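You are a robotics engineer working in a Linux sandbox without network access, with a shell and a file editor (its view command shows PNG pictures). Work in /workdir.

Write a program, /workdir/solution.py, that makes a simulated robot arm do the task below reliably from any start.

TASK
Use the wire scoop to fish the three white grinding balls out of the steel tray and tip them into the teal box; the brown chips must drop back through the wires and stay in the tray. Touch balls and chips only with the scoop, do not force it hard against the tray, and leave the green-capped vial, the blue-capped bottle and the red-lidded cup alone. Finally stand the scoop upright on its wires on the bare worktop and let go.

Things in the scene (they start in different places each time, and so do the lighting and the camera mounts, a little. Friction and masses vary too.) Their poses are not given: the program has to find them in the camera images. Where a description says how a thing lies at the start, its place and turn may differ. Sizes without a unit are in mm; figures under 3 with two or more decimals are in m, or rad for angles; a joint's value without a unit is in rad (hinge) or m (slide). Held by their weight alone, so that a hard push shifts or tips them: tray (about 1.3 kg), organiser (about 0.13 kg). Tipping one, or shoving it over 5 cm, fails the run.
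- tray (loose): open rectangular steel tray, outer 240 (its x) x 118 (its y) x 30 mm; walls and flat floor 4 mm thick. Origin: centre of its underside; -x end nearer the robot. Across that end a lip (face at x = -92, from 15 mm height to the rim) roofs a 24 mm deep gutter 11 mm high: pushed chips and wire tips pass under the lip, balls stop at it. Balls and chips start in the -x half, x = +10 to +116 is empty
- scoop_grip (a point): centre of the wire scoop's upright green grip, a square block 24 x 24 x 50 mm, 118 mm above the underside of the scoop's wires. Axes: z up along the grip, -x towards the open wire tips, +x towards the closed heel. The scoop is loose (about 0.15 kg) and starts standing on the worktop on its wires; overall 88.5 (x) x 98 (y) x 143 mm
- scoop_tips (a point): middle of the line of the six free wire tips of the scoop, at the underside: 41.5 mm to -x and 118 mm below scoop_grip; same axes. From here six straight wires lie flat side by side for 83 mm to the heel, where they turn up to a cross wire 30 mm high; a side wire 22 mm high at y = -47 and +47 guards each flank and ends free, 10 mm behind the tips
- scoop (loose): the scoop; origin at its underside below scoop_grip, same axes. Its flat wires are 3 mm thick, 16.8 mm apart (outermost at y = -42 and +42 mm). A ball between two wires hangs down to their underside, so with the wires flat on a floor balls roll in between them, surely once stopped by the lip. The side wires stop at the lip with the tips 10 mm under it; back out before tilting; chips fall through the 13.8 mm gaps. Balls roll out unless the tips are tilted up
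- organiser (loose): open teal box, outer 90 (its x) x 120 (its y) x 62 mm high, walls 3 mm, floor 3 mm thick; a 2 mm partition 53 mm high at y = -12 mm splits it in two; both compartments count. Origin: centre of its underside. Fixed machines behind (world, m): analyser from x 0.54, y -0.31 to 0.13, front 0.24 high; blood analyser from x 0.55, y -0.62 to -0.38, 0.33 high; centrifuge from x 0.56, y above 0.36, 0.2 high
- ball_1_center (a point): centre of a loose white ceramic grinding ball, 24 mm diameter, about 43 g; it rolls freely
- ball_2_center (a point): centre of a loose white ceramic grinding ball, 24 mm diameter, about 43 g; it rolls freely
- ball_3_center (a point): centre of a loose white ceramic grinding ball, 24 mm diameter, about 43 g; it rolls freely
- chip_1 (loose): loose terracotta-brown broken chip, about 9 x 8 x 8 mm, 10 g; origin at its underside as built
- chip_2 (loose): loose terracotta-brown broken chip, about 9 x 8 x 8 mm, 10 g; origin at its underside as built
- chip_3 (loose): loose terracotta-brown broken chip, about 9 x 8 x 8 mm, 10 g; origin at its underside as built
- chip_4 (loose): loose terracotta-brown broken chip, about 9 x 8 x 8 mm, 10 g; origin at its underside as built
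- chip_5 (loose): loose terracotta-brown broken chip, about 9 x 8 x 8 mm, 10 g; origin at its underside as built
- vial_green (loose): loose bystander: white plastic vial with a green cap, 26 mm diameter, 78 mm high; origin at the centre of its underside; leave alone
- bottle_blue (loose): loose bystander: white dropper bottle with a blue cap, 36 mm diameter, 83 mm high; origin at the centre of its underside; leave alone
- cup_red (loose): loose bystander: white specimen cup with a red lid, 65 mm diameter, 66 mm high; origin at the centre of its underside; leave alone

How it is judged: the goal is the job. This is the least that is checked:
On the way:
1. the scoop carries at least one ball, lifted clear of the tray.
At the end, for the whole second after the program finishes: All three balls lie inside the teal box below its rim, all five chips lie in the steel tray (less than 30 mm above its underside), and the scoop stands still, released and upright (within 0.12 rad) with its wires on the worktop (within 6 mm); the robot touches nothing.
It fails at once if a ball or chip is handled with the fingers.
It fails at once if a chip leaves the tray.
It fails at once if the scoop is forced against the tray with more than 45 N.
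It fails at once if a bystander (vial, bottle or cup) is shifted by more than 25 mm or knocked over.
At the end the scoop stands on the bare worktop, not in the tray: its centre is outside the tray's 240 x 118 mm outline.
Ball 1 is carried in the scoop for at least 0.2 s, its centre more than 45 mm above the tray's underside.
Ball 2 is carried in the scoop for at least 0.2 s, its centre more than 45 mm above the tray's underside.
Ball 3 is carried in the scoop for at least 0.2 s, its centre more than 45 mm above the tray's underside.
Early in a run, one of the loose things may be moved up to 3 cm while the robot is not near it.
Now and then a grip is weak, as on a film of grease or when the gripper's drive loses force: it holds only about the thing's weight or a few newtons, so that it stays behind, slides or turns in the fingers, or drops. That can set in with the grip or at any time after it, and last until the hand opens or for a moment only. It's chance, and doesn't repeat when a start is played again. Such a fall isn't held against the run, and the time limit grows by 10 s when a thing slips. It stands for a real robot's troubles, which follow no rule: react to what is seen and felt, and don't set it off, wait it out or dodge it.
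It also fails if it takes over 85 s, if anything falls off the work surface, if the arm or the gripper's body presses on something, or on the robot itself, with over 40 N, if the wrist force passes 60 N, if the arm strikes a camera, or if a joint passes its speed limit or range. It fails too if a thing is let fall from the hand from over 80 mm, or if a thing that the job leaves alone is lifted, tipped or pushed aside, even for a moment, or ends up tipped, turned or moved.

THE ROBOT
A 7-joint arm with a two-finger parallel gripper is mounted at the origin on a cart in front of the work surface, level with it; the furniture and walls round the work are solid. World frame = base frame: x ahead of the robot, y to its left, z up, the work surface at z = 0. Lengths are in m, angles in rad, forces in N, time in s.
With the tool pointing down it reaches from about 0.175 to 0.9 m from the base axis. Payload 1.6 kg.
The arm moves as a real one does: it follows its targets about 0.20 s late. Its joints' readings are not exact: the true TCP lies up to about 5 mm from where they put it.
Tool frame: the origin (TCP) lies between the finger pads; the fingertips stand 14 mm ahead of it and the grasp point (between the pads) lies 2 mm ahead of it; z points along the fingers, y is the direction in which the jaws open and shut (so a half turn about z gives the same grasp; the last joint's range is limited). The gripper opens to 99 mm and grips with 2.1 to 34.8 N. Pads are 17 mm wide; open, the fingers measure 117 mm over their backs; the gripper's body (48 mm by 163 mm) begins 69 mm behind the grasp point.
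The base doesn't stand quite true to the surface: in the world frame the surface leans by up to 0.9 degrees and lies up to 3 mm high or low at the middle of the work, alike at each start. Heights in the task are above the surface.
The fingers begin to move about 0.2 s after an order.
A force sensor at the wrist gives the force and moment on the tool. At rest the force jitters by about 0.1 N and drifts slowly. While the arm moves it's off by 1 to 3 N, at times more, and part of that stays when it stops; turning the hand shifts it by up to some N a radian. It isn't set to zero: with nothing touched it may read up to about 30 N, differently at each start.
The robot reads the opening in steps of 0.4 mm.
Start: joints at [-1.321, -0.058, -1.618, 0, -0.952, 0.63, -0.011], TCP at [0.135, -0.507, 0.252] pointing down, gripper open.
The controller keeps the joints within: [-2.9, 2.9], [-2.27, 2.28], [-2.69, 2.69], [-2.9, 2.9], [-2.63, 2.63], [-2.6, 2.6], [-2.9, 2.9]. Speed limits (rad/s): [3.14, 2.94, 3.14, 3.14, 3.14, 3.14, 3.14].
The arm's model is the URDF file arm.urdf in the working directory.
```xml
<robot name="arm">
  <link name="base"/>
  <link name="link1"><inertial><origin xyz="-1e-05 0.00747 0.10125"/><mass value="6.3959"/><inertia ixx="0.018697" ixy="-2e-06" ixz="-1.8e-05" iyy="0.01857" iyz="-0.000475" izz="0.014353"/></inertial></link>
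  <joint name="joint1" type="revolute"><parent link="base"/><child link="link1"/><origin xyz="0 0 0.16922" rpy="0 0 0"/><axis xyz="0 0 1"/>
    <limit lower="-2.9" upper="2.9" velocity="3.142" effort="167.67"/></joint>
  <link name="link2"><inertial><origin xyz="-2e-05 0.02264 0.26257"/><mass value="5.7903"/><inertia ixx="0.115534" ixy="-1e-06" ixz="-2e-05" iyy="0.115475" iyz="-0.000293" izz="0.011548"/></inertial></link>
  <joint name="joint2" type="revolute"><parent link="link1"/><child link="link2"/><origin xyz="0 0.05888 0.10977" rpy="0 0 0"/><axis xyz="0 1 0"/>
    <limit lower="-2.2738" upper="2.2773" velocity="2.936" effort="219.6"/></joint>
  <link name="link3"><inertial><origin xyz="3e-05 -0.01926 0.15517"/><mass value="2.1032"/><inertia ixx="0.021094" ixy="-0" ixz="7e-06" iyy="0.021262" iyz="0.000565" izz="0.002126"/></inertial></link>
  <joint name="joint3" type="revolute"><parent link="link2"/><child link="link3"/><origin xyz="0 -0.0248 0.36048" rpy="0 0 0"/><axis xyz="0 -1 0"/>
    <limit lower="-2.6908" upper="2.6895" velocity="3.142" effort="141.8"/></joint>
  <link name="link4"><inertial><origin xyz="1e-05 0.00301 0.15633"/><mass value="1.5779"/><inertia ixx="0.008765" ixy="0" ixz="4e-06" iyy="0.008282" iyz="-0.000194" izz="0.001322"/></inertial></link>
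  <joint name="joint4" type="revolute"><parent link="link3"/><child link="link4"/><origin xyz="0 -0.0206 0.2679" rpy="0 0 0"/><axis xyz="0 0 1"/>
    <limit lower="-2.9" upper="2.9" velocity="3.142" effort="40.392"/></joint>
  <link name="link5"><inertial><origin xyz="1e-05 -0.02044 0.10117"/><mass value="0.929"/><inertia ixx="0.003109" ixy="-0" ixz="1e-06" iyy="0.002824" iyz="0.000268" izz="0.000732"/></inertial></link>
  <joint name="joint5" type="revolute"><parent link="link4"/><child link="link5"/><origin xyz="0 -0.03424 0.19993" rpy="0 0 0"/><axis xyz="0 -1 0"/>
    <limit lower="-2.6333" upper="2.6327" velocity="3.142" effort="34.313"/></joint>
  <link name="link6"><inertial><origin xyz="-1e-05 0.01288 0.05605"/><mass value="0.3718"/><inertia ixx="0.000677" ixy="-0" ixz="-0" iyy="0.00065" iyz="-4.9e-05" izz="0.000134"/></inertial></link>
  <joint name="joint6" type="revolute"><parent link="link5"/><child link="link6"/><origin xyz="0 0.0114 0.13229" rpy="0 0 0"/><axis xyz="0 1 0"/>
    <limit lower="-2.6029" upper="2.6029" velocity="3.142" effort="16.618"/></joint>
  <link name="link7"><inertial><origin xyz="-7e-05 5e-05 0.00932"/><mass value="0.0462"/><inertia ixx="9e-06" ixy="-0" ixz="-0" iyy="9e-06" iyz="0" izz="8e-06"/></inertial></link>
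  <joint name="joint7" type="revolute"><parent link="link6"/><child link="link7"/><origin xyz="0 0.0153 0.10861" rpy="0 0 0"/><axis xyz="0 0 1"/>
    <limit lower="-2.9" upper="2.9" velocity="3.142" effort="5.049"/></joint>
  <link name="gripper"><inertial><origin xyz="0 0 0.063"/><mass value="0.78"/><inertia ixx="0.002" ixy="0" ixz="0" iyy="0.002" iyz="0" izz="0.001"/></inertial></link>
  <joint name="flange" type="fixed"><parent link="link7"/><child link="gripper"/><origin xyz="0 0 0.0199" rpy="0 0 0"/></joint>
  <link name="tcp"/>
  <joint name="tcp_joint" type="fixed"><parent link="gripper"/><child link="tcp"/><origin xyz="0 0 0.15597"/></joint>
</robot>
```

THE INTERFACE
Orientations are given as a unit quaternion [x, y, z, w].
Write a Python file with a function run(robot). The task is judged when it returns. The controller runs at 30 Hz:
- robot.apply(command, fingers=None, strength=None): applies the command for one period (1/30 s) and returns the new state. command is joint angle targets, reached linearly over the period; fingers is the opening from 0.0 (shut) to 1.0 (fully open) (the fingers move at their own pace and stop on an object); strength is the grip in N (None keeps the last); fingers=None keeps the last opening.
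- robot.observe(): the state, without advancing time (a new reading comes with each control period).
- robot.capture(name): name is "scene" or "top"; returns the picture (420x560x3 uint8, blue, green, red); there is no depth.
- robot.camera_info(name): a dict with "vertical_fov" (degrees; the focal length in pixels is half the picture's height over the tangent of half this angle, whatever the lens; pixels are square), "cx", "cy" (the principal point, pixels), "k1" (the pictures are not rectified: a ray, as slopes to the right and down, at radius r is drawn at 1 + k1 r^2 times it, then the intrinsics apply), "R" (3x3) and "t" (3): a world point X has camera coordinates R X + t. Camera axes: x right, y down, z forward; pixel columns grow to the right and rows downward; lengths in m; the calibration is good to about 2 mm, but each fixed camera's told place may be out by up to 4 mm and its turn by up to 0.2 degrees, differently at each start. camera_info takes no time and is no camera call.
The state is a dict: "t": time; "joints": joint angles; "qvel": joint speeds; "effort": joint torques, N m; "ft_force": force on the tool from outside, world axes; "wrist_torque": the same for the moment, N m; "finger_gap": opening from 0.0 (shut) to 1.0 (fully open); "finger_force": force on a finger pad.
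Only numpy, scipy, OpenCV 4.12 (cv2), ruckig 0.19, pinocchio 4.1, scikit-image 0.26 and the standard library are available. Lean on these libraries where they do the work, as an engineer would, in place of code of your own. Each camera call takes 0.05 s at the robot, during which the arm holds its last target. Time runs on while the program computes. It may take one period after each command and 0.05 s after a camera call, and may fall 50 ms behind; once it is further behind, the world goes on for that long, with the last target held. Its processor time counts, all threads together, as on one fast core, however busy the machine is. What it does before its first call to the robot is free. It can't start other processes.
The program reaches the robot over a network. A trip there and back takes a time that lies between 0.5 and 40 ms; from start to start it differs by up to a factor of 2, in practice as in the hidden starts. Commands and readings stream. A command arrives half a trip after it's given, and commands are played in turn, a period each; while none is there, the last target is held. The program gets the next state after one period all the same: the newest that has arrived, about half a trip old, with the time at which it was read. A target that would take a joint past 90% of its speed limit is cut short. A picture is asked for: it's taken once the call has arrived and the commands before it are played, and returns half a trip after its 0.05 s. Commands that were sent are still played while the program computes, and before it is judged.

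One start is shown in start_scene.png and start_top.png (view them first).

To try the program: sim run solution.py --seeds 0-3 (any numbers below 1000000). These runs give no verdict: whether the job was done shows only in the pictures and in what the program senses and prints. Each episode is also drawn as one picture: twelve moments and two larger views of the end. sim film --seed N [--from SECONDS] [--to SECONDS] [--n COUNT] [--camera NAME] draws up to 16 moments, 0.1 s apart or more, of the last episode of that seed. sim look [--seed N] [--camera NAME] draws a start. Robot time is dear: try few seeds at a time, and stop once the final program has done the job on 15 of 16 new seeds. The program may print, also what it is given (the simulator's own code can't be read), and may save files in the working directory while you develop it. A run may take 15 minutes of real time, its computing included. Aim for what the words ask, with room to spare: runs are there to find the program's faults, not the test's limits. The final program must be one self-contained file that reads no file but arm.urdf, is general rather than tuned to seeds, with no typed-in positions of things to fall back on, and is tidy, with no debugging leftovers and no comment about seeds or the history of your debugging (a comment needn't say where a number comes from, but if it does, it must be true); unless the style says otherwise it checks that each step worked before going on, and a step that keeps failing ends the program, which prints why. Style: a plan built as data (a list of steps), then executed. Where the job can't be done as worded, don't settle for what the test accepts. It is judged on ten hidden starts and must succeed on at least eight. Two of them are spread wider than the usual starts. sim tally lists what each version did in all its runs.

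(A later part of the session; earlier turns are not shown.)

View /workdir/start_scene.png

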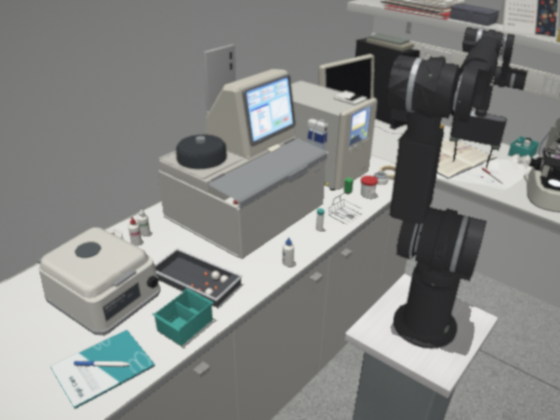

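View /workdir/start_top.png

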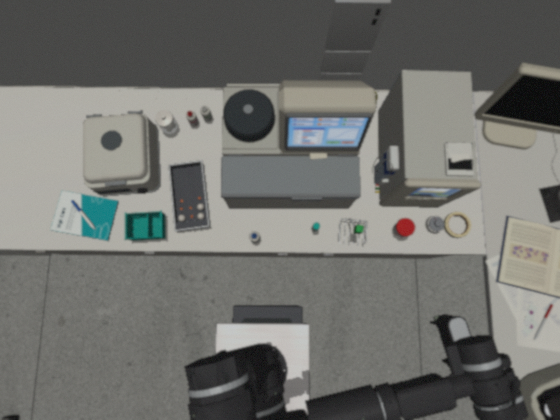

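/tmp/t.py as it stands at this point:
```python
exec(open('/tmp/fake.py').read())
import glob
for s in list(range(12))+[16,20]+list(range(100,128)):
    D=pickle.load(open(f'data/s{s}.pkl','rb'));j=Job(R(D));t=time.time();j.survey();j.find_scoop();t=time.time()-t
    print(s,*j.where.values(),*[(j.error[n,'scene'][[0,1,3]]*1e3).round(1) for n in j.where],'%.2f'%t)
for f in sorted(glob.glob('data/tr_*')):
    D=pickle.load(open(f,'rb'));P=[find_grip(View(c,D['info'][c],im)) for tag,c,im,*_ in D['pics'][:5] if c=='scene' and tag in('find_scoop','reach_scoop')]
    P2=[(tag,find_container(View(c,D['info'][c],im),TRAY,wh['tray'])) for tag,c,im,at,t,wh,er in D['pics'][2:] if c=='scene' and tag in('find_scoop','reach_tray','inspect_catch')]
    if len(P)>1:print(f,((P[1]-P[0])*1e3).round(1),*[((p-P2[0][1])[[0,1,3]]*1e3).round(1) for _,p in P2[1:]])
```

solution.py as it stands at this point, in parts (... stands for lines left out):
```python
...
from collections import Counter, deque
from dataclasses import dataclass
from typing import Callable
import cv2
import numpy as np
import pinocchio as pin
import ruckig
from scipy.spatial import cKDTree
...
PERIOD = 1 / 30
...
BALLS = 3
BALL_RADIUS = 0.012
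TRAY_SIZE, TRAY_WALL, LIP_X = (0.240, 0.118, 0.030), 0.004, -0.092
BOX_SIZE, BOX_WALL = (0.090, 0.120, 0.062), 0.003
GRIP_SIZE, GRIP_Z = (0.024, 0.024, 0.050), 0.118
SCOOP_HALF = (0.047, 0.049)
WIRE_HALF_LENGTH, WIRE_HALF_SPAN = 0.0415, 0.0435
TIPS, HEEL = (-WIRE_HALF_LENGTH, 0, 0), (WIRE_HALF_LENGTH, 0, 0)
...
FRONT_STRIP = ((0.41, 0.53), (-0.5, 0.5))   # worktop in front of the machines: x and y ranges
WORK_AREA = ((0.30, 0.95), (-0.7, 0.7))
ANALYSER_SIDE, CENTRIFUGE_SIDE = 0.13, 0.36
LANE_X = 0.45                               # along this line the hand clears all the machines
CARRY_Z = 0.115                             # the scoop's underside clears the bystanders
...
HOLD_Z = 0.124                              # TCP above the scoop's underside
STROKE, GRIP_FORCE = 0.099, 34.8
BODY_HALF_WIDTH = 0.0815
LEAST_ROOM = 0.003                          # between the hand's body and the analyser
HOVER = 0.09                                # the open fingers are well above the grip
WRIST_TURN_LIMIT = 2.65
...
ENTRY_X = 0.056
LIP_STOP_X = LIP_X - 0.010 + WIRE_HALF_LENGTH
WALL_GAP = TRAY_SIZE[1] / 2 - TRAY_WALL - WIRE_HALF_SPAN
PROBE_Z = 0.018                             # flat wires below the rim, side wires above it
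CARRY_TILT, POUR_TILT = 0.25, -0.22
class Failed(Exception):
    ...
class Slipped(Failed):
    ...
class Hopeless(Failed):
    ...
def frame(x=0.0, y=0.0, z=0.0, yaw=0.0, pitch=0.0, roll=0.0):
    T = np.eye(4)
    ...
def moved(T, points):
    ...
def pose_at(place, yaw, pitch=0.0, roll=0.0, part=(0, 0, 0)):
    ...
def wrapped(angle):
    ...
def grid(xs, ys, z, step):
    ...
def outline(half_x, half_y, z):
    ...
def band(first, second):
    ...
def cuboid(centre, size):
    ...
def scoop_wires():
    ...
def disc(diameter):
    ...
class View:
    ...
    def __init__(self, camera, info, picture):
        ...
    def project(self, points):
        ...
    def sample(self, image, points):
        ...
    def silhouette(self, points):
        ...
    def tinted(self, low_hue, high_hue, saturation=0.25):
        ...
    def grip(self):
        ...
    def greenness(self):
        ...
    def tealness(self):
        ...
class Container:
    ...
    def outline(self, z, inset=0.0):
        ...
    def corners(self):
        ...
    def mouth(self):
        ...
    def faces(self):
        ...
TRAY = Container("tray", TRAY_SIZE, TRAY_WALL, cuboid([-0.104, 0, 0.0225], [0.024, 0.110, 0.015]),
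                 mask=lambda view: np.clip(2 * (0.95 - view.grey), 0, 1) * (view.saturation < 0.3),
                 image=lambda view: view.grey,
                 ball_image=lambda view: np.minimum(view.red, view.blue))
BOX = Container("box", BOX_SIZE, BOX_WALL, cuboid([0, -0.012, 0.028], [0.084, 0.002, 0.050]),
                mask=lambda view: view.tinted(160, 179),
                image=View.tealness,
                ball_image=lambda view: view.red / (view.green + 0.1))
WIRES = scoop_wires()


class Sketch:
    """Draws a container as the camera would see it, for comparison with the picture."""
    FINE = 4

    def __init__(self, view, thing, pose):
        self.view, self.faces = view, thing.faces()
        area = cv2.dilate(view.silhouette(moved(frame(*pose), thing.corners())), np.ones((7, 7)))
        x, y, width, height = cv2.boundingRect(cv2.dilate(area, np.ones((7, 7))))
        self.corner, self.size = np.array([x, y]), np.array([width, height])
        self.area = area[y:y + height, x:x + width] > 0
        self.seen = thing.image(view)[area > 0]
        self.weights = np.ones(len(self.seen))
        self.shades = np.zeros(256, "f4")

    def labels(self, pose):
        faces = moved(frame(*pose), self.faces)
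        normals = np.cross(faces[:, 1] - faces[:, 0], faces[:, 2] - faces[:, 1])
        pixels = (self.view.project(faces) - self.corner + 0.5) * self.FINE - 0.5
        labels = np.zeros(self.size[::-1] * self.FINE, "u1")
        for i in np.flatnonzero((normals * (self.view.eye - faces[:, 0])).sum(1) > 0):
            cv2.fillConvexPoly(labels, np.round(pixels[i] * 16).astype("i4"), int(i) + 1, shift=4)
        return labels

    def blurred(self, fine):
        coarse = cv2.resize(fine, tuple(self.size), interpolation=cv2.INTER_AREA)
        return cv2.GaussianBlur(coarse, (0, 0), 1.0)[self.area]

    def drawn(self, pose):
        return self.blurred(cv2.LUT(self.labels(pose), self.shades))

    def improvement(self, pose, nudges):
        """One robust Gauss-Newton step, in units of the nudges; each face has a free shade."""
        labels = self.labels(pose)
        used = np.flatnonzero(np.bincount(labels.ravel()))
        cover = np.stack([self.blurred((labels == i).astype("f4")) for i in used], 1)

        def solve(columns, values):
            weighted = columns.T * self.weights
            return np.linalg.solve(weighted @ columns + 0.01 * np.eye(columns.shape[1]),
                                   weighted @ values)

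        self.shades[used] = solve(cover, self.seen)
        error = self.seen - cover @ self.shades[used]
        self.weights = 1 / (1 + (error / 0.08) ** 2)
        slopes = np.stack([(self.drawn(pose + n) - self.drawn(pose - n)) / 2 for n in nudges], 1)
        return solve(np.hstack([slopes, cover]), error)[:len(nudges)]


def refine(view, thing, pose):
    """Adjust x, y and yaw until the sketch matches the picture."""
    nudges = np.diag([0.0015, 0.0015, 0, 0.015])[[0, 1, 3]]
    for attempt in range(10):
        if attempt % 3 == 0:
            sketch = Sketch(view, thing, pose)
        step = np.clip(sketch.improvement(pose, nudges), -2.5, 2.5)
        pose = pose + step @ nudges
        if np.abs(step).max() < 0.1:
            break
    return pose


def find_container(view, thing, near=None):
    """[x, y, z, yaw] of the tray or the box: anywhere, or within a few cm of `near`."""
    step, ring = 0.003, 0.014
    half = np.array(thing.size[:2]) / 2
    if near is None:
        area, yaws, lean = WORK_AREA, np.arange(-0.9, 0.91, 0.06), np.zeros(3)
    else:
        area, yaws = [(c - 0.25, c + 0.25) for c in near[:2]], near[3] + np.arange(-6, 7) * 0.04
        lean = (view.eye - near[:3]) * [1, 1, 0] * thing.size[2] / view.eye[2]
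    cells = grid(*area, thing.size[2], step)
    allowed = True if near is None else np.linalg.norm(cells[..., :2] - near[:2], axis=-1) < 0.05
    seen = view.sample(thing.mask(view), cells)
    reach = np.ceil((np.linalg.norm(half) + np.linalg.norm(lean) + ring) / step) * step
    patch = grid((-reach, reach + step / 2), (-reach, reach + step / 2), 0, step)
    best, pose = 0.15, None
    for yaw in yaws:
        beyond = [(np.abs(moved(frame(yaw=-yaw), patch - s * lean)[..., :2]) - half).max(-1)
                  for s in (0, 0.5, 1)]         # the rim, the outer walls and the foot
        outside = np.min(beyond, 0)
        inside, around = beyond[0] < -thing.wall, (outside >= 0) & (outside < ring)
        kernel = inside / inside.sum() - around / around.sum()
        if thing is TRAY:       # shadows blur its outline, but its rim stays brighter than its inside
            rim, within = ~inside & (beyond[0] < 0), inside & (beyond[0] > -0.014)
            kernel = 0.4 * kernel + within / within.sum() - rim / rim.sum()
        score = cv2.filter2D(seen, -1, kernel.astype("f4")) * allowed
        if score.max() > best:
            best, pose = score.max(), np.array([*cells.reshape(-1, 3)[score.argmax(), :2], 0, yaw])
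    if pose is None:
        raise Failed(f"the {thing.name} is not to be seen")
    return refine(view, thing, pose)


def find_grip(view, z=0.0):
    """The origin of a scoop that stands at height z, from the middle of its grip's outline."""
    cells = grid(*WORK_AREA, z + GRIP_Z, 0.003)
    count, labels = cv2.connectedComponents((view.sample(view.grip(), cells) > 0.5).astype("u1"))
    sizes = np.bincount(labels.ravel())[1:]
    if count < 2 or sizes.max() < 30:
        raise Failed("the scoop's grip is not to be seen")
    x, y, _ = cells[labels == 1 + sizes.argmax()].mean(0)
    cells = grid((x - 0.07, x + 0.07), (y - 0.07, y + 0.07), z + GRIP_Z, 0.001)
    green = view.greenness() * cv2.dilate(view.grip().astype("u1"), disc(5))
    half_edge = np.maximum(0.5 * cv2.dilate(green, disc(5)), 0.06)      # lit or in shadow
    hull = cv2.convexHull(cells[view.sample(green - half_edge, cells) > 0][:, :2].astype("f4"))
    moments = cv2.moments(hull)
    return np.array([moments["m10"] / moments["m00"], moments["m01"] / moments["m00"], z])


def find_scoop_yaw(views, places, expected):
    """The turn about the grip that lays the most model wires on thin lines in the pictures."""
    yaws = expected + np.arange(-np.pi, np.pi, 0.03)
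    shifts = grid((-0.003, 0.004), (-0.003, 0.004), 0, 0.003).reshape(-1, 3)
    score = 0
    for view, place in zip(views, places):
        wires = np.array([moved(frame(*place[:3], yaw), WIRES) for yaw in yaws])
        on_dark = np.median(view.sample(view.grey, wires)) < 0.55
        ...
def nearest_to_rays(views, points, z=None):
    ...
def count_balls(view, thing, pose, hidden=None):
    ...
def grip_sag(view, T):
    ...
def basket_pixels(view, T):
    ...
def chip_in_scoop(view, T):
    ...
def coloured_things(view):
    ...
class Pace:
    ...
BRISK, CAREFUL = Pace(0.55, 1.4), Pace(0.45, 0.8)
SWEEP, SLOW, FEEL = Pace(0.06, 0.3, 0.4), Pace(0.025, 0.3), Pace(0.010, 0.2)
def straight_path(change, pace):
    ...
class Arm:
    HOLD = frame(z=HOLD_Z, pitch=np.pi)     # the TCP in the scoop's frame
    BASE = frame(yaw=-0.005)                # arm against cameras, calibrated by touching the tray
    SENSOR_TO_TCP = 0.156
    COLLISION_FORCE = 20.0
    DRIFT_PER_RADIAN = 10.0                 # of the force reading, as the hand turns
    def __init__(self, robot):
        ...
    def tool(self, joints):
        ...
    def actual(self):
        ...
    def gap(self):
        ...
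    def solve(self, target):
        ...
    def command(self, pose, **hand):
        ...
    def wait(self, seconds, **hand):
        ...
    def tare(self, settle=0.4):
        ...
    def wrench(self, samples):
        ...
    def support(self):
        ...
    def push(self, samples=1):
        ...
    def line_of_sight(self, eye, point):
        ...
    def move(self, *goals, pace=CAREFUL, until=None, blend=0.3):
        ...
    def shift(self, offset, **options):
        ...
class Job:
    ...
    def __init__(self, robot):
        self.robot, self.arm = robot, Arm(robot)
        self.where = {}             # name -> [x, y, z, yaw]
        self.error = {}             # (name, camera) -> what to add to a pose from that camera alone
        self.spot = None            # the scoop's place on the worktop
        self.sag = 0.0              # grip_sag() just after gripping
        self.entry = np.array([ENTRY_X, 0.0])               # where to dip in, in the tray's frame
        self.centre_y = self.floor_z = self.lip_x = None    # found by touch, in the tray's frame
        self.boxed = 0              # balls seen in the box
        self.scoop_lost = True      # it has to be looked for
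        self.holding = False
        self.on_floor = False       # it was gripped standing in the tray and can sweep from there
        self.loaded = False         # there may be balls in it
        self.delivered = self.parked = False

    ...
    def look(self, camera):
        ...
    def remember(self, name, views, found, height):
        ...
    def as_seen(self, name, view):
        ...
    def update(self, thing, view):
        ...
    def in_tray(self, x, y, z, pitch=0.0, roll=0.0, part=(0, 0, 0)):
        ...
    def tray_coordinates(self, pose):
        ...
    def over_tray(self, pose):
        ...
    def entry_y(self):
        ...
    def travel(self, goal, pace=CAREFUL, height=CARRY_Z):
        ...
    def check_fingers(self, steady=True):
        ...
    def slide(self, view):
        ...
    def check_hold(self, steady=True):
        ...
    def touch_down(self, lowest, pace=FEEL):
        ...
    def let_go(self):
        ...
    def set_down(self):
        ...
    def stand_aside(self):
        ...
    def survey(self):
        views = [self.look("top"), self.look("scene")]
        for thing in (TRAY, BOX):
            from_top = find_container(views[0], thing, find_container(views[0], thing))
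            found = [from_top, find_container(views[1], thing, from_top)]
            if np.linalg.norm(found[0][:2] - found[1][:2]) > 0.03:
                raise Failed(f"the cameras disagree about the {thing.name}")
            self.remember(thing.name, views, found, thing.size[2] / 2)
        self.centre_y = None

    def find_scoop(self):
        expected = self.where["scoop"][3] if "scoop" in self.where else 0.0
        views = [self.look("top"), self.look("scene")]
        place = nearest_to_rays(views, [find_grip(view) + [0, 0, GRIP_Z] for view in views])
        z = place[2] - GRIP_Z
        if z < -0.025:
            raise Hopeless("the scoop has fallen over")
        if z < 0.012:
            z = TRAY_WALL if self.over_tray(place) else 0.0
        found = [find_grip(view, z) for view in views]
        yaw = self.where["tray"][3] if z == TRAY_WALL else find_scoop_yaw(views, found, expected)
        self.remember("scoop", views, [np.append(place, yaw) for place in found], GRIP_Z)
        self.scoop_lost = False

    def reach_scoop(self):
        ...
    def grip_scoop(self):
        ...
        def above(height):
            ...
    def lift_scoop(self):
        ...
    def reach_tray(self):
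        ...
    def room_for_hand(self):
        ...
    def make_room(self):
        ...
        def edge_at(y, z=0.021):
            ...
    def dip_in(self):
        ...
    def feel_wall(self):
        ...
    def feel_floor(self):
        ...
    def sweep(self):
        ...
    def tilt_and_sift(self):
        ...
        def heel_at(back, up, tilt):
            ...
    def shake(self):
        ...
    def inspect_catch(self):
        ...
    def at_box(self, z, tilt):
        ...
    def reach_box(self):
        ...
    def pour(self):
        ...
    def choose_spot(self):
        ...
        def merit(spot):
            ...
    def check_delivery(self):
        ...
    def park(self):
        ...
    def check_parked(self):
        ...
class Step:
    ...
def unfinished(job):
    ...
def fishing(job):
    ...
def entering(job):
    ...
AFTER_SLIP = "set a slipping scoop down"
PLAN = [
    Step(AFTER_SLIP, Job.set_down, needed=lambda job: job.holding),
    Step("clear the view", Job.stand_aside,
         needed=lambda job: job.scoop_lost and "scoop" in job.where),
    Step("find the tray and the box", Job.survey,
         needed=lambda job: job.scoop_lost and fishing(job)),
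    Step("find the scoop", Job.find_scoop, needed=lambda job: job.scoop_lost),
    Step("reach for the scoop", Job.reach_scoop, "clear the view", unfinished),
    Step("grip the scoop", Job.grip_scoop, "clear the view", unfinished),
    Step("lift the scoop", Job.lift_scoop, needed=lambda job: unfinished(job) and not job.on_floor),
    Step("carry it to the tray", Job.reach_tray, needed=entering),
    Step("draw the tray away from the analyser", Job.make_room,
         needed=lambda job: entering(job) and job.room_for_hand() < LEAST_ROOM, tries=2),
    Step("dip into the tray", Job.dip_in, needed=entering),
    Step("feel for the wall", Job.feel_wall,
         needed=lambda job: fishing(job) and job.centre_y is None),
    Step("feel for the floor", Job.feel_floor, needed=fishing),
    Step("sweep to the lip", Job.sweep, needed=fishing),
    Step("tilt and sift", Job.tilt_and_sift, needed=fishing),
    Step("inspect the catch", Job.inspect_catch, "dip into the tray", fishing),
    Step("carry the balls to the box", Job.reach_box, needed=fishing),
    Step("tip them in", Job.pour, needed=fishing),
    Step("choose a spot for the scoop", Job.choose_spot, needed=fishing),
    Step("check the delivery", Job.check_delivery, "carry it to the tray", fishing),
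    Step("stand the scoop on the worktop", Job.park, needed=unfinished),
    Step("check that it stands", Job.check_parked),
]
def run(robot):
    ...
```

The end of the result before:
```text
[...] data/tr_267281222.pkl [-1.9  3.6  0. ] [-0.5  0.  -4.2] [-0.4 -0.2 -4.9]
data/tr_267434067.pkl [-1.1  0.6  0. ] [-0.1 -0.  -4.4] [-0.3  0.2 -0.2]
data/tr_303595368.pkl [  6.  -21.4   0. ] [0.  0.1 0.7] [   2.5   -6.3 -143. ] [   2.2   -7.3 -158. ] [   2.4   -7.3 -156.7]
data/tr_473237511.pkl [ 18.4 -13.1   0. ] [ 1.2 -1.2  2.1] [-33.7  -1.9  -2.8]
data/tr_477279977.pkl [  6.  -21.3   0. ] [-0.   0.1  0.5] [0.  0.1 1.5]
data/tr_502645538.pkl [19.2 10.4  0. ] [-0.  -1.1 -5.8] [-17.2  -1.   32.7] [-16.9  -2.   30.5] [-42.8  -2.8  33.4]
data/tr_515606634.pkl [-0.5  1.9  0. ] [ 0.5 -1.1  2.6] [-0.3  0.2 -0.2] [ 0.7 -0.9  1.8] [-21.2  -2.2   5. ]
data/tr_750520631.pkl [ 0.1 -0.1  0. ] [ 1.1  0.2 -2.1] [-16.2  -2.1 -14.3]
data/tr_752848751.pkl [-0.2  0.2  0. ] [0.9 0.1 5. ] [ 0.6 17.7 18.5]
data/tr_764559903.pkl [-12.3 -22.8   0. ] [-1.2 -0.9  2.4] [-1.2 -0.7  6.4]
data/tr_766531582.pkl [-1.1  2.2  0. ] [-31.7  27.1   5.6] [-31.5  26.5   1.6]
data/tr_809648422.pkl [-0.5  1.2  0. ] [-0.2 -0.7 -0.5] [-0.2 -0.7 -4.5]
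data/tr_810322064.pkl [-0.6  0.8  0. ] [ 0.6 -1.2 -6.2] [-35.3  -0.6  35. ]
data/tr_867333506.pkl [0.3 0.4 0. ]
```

```bash
cd /workdir; python3 - <<'E'
exec(open('/tmp/ed.py').read())
between("class Sketch","def find_grip",'''class Sketch:
    """Draws a container as the camera would see it, to compare with the picture round `poses`."""
    FINE = 4

    def __init__(self, view, thing, poses):
        self.view, self.faces = view, thing.faces()
        area = view.silhouette(np.vstack([moved(frame(*pose), thing.corners()) for pose in poses]))
        area = cv2.dilate(area, disc(7))
        x, y, width, height = cv2.boundingRect(cv2.dilate(area, disc(7)))
        self.corner, self.size = np.array([x, y]), np.array([width, height])
        self.area = area[y:y + height, x:x + width] > 0
        self.seen = thing.image(view)[area > 0]
        self.weights = np.ones(len(self.seen))
        self.shades = np.zeros(256, "f4")

    def labels(self, pose):
        faces = moved(frame(*pose), self.faces)
        normals = np.cross(faces[:, 1] - faces[:, 0], faces[:, 2] - faces[:, 1])
        pixels = (self.view.project(faces) - self.corner + 0.5) * self.FINE - 0.5
        labels = np.zeros(self.size[::-1] * self.FINE, "u1")
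        for i in np.flatnonzero((normals * (self.view.eye - faces[:, 0])).sum(1) > 0):
            cv2.fillConvexPoly(labels, np.round(pixels[i] * 16).astype("i4"), int(i) + 1, shift=4)
        return labels

    def blurred(self, fine):
        coarse = cv2.resize(fine, tuple(self.size), interpolation=cv2.INTER_AREA)
        return cv2.GaussianBlur(coarse, (0, 0), 1.0)[self.area]

    def drawn(self, pose):
        return self.blurred(cv2.LUT(self.labels(pose), self.shades))

    def fit(self, columns, values):
        weighted = columns.T * self.weights
        return np.linalg.solve(weighted @ columns + 0.01 * np.eye(len(weighted)), weighted @ values)

    def shade(self, pose):
        """Give each face the shade that suits it best; returns the faces' cover and the errors."""
        labels = self.labels(pose)
        used = np.flatnonzero(np.bincount(labels.ravel()))
        cover = np.stack([self.blurred((labels == i).astype("f4")) for i in used], 1)
        self.shades[used] = self.fit(cover, self.seen)
        errors = self.seen - cover @ self.shades[used]
        self.weights = 1 / (1 + (errors / 0.08) ** 2)       # balls and shadows count for little
        return cover, errors

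    def misfit(self, pose):
        self.weights[:] = 1
        for _ in range(2):
            self.shade(pose)
        return -np.log(self.weights).mean()

    def improvement(self, pose, nudges):
        """One Gauss-Newton step, in units of the nudges."""
        cover, errors = self.shade(pose)
        slopes = np.stack([(self.drawn(pose + n) - self.drawn(pose - n)) / 2 for n in nudges], 1)
        return self.fit(np.hstack([slopes, cover]), errors)[:len(nudges)]


def refine(view, thing, pose):
    """Adjust x, y and yaw until the sketch matches the picture."""
    nudges = np.diag([0.0015, 0.0015, 0, 0.015])[[0, 1, 3]]
    for attempt in range(10):
        if attempt % 3 == 0:
            sketch = Sketch(view, thing, [pose])
        step = np.clip(sketch.improvement(pose, nudges), -2.5, 2.5)
        pose = pose + step @ nudges
        if np.abs(step).max() < 0.1:
            break
    return pose


def search(view, thing, near=None):
    """Rough poses of a container, by template matching: anywhere, or within 5 cm of `near`."""
    step, ring = 0.004, 0.014
    half = np.array(thing.size[:2]) / 2
    if near is None:
        area, yaws, lean = WORK_AREA, np.arange(-0.9, 0.91, 0.06), np.zeros(3)
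    else:
        area, yaws = [(c - 0.25, c + 0.25) for c in near[:2]], near[3] + np.arange(-5, 6) * 0.05
        lean = (view.eye - near[:3]) * [1, 1, 0] * thing.size[2] / view.eye[2]
    cells = grid(*area, thing.size[2], step)
    allowed = True if near is None else np.linalg.norm(cells[..., :2] - near[:2], axis=-1) < 0.05
    seen = view.sample(thing.mask(view), cells)
    reach = np.ceil((np.linalg.norm(half) + np.linalg.norm(lean) + ring) / step) * step
    patch = grid((-reach, reach + step / 2), (-reach, reach + step / 2), 0, step)
    best = {}
    for yaw in yaws:
        beyond = [(np.abs(moved(frame(yaw=-yaw), patch - s * lean)[..., :2]) - half).max(-1)
                  for s in (0, 0.5, 1)]         # the rim, half way down, and the foot
        for shape, edge in (("outline", np.min(beyond, 0)), ("mouth", beyond[0] + thing.wall)):
            inside, around = edge < 0, (edge >= 0) & (edge < (ring if shape == "outline" else step))
            kernel = inside / inside.sum() - around / around.sum()
            score = cv2.filter2D(seen, -1, kernel.astype("f4")) * allowed
            if score.max() > best.get(shape, [0.15])[0]:
                x, y, _ = cells.reshape(-1, 3)[score.argmax()]
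                best[shape] = score.max(), np.array([x, y, 0, yaw])
    if "outline" not in best:
        raise Failed(f"the {thing.name} is not to be seen")
    return [pose for _, pose in best.values()]


def find_container(view, thing, near):
    """[x, y, z, yaw] of the tray or the box, which is at `near` or within a few cm of it."""
    starts, poses = [near] + search(view, thing, near), []
    for start in starts:
        if all(np.abs(start - pose) @ [1, 1, 0, 0.1] > 0.008 for pose in poses):
            poses.append(refine(view, thing, start))
    return min(poses, key=Sketch(view, thing, poses).misfit)


''')
rep("find_container(views[0], thing, find_container(views[0], thing))","find_container(views[0], thing, search(views[0], thing)[0])")
rep('''        z = place[2] - GRIP_Z
''','''        if self.grip_height is None:        # at the start it stands on the worktop
            self.grip_height = place[2]
        z = place[2] - self.grip_height
''')
rep("if z < 0.012:","if z < 0.014:")
rep("        self.sag = 0.0  ","        self.grip_height = None     # as the cameras see it with the scoop on the worktop\n        self.sag = 0.0  ")
save()
E
cat > /tmp/t.py <<'E'
exec(open('/tmp/fake.py').read())
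import glob
for s in list(range(12))+[16,20]+list(range(100,128)):
    D=pickle.load(open(f'data/s{s}.pkl','rb'));j=Job(R(D));t=time.time();j.survey();j.find_scoop();t=time.time()-t
    print(s,j.where['tray'],j.where['scoop'],*[(j.error[n,'scene'][[0,1,3]]*1e3).round(1) for n in j.where],'%.2f'%t)
    # a start 3 cm off must give the same answer
    for c in('top','scene'):
      v=j.look(c)
      for th in(TRAY,BOX):
        a=np.random.rand()*6.3;p=j.as_seen(th.name,v);e=(find_container(v,th,p+[.03*np.cos(a),.03*np.sin(a),0,.05])-p)*1e3
        if np.abs(e[:2]).max()>2.5:print('   OFF',c,th.name,e)
for f in sorted(glob.glob('data/tr_*')):
    D=pickle.load(open(f,'rb'))
    P2=[(tag,find_container(View(c,D['info'][c],im),TRAY,wh['tray']),find_container(View(c,D['info'][c],im),TRAY,wh['tray']+[.02,.02,0,0])) for tag,c,im,at,t,wh,er in D['pics'][2:] if c=='scene' and tag in('find_scoop','reach_tray','inspect_catch')]
    print(f,*[str(((p-P2[0][1])[[0,1,3]]*1e3).round(1))+('' if abs(p-q)[:2].max()<.003 else '!') for _,p,q in P2[1:]])
E
python3 /tmp/t.py
```

```text
0 [ 0.5566  0.2383  0.     -0.0009] [ 0.4491 -0.2666  0.     -0.1116] [ 5.6 -1.5  4.2] [ 4.3  0.5 -4. ] [ 5.7 -1.8  0. ] 0.93
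1 [0.5389 0.2428 0.     0.1687] [ 0.4862  0.4006  0.     -0.2616] [-2.8  1.5  4.2] [ -5.3   4.  -18.6] [-4.2  4.3  0. ] 0.95
2 [0.562  0.2451 0.     0.013 ] [ 0.4643 -0.4104  0.     -0.2016] [ 4.8 -4.4  3.5] [ 1.3  4.3 -2.9] [ 4.5 -8.7  0. ] 0.94
3 [0.5815 0.248  0.     0.1023] [ 0.4645 -0.2824  0.     -0.0216] [-3.8  0.1  6.6] [-4.9  0.5 -5.2] [-6.8  6.4  0. ] 0.92
4 [0.5637 0.2619 0.     0.0134] [ 0.4792  0.452   0.     -0.0816] [-3.5  0.6  2.1] [-6.4  3.3 -2.3] [-3.7  3.2  0. ] 0.90
5 [0.6677 0.2241 0.     0.0484] [ 0.4745  0.4602  0.     -0.3216] [-5.6  1.1  2.9] [ -7.5   7.8 -17.1] [-5.   2.8  0. ] 0.89
   OFF top box [-0.4891 -3.2144  0.      1.0498]
6 [0.6558 0.2589 0.     0.067 ] [ 0.4623  0.4676  0.     -0.3216] [-5.6  1.6  4.6] [ -5.6   3.2 -10.7] [-5.8  2.8  0. ] 0.94
   OFF top tray [-0.1001 -3.1028  0.      3.1111]
7 [0.6087 0.2705 0.     0.0395] [0.5119 0.4281 0.     0.1884] [ 2.3 -1.   2.9] [ 2.4 -2.9  4.3] [1.  3.4 0. ] 0.90
8 [0.646  0.2606 0.     0.1392] [ 0.4878  0.394   0.     -0.3216] [-6.7  2.2  4.7] [-8.1  7.   0.2] [-6.7  7.1  0. ] 1.00
9 [0.6554 0.2392 0.     0.1353] [ 0.4722 -0.3205  0.      0.2484] [ 3.1 -0.7  3.9] [ 1.7 -0.5 -7.4] [ 3.1 -1.   0. ] 0.92
10 [0.6298 0.2539 0.     0.0211] [ 0.466  -0.369   0.     -0.0516] [-2.1  2.4  4.3] [-3.   2.6 -1.4] [-1.5  3.1  0. ] 0.92
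11 [0.5327 0.2718 0.     0.0012] [ 0.4501 -0.2667  0.     -0.1116] [-1.6 -1.  -0.3] [-3.6  2.3 -2. ] [-3.1  2.2  0. ] 0.93
16 [0.5359 0.2594 0.     0.0587] [ 0.4552 -0.3163  0.      0.1884] [-0.8 -4.3  5.5] [-2.7 -2.6 -1.4] [ 0.4 -5.9  0. ] 0.94
   OFF top tray [3.3029 0.1558 0.     0.1397]
20 [0.5385 0.2283 0.     0.0934] [ 0.4743 -0.3907  0.      0.0984] [3.5 2.5 6.5] [-5.2  5.6 -0.8] [-3.2  5.8  0. ] 1.01
   OFF scene box [-0.0924 -6.2388  0.      6.2061]
100 [0.6396 0.2163 0.     0.0041] [0.5117 0.3818 0.     0.0384] [-4.8  1.5  5.8] [ -5.6   4.1 -17.2] [-4.5  6.   0. ] 0.99
101 [0.5387 0.2264 0.     0.1051] [ 0.4662 -0.3796  0.      0.1284] [-1.4 -2.6  3.5] [-2.1 -1.3 -3.2] [-4.   1.4  0. ] 1.05
102 [0.6444 0.2599 0.     0.053 ] [ 0.4797 -0.4185  0.     -0.2016] [ 4.1 -1.1  5.1] [0.7 2.5 5.6] [ 3.5 -1.5  0. ] 1.00
103 [0.6186 0.2721 0.     0.1531] [ 0.4713 -0.3339  0.      0.3684] [-2.   7.1  4.4] [-2.   6.8 -1.5] [-5.4 15.   0. ] 1.05
   OFF top tray [-0.6287  4.552   0.     -1.3076]
104 [0.5499 0.277  0.     0.0203] [0.4784 0.4313 0.     0.1884] [-3.3  0.2  4. ] [-7.   8.3 -9.1] [-4.1  2.6  0. ] 0.94
105 [0.6677 0.2694 0.     0.0903] [0.4532 0.3364 0.     0.0084] [-4.   6.6  2.1] [-6.4 11.3  2.7] [-6.3 12.2  0. ] 0.93
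106 [0.5433 0.1968 0.     0.0812] [ 0.467  -0.3689  0.     -0.1716] [-3.7  0.1  3.7] [-7.9  2.1 -2.7] [-6.   2.2  0. ] 0.96
   OFF top box [5.7303 5.8466 0.     1.1741]
107 [0.5652 0.2275 0.     0.1296] [0.4725 0.369  0.     0.1584] [-2.3 -0.7  4.9] [-5.3  2.7 -9.5] [-2.3  3.9  0. ] 1.00
   OFF top box [-2.8444 -0.0218  0.     -2.2763]
108 [0.6179 0.2351 0.     0.0574] [ 0.461  -0.3428  0.      0.0684] [ 2.5 -1.6  5.3] [ 0.5 -2.5 -2.2] [-0.1  4.6  0. ] 0.97
109 [0.6602 0.2542 0.     0.0567] [ 0.4591 -0.4112  0.      0.1284] [-0.6 -5.7  5.8] [-1.1 -6.1 -6.4] [-1.3 -5.3  0. ] 1.03
110 [0.5307 0.2461 0.     0.0846] [ 0.4705 -0.3736  0.     -0.0816] [-4.5  0.   4.5] [-6.6  2.8  3.1] [-5.5  3.1  0. ] 0.88
111 [0.5996 0.2336 0.     0.1126] [ 0.4726 -0.359   0.      0.1584] [-0.3  0.2  3.1] [-3.3  1.6  1.6] [-2.4  4.9  0. ] 0.92
   OFF top box [ 5.2914  6.4342  0.     -0.3919]
   OFF scene box [-0.5205 -9.0827  0.     -1.2244]
112 [0.6407 0.2465 0.     0.0019] [0.4975 0.4386 0.     0.1284] [-4.4  5.6  3.6] [ -6.2   9.4 -15. ] [-5.   6.7  0. ] 0.86
   OFF top tray [0.4673 6.347  0.     1.0818]
113 [0.5394 0.2068 0.     0.1064] [ 0.4802 -0.3512  0.      0.1584] [0.  1.3 2.1] [-1.   1.2  4.2] [-4.7  7.5  0. ] 0.88
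114 [0.6738 0.2142 0.     0.1248] [ 0.4541 -0.3455  0.      0.0084] [-3.2 -3.7  1. ] [-3.6 -4.2 -4.2] [-0.8 -9.   0. ] 0.84
115 [0.533  0.2232 0.     0.1458] [ 0.4934  0.3696  0.     -0.2016] [-3.8  2.5  2. ] [ -6.9   7.9 -14.5] [-5.8  8.8  0. ] 0.97
116 [0.551  0.2477 0.     0.1662] [ 0.4983  0.4353  0.     -0.0216] [-1.2  0.9  2.2] [ -5.    7.5 -19. ] [-1.4  3.3  0. ] 0.90
117 [0.6666 0.2557 0.     0.0596] [0.46   0.3915 0.     0.0684] [1.6 5.5 3.8] [  0.6  -0.3 -11.1] [1.7 3.  0. ] 0.90
118 [0.5515 0.2488 0.     0.0369] [0.481  0.4272 0.     0.3384] [ 1.5 -1.4  0.9] [ -1.9   1.  -10.7] [1.6 2.6 0. ] 0.87
   OFF top tray [0.786  9.7015 0.     2.098 ]
119 [0.5357 0.2309 0.     0.0254] [ 0.4663 -0.3014  0.      0.0684] [1.6 3.  4.2] [0.5 3.9 5.7] [-0.4  6.7  0. ] 0.87
120 [0.6406 0.2211 0.     0.1146] [ 0.503   0.3867  0.     -0.4416] [-6.2  2.   5.7] [-7.2  6.3 -7.4] [-7.8  5.4  0. ] 0.89
121 [0.642  0.2542 0.     0.1013] [0.4548 0.4229 0.     0.0384] [ 0.5 -4.3  4.9] [ 0.2 -2.6 -7.7] [-0.2 -1.3  0. ] 0.81
122 [0.5423 0.2585 0.     0.0327] [ 0.4776 -0.3649  0.      0.1584] [-1.1 -2.4  2.9] [-1.9 -1.2  1.3] [-0.4 -3.2  0. ] 0.86
123 [0.6349 0.2578 0.     0.0307] [ 0.502   0.4213  0.     -0.1716] [0.7 3.7 2.6] [ 1.2  5.5 -6.3] [-0.7  6.3  0. ] 0.90
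124 [0.6472 0.2371 0.     0.1298] [ 0.4734 -0.2974  0.      0.2784] [ 0.3 -2.2  7. ] [-0.2 -1.3 -2. ] [-1.1  0.8  0. ] 0.92
125 [0.6642 0.239  0.     0.0312] [ 0.482  -0.4001  0.      0.0384] [-7.2  4.5  3.9] [-5.3  3.2 -1.6] [-9.8 12.8  0. ] 0.97
126 [0.5389 0.2262 0.     0.1733] [ 0.5093  0.3809  0.     -0.1716] [-1.5 -1.8  5.2] [-3.4  4.3 -6.4] [-3.8  3.7  0. ] 0.90
127 [0.6066 0.2675 0.     0.1614] [ 0.4631 -0.2643  0.      0.2784] [1.7 1.1 2.9] [ 1.4  3.2 -3. ] [0.4 3.6 0. ] 0.90
data/tr_251380958.pkl [-0.2 -1.2  2.8] [-1.9 -0.2  4. ]
data/tr_267281222.pkl [-0.5 -0.  -4.5] [-0.5 -0.1 -5.3]
data/tr_267434067.pkl [-0.2 -0.2 -3.4] [-0.3  0.2 -0. ]
data/tr_303595368.pkl [0.  0.2 1. ] [   2.6   -6.2 -142.3] [   2.3   -7.2 -157. ] [   2.4   -7.1 -157.4]
data/tr_473237511.pkl [-0.5 -1.2  2.9] [-1.1 -0.9 -4.8]
data/tr_477279977.pkl [0.  0.1 1.2] [-0.1  0.2  1.4]
data/tr_502645538.pkl [ 0.1 -0.8 -6.1] [-16.9  -0.8  33.2] [-17.   -1.5  30.8] [-16.9  -1.4  34.9]
data/tr_515606634.pkl [ 0.6 -1.1  1.6] [-0.1  0.2  0. ] [ 0.7 -1.   0.3] [-0.8 -1.2  6.6]
data/tr_750520631.pkl [ 1.1  0.3 -2.3] [ -0.1   0.3 -14. ]
data/tr_752848751.pkl [0.8 0.1 5.7] [ 0.2 17.9 18.2]
data/tr_761474298.pkl
data/tr_764559903.pkl [-1.  -0.7  3.5] [-1.1 -0.4  5.4]
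data/tr_766531582.pkl [ 0.2 -0.3  1. ] [-0.3 -0.1 -0.3]
data/tr_809648422.pkl [-0.1 -0.3  1.9] [-0.2 -0.6 -3.5]
data/tr_810322064.pkl [ 0.  -0.8 -5.2] [-6.   0.6 40.3]
data/tr_867333506.pkl
```

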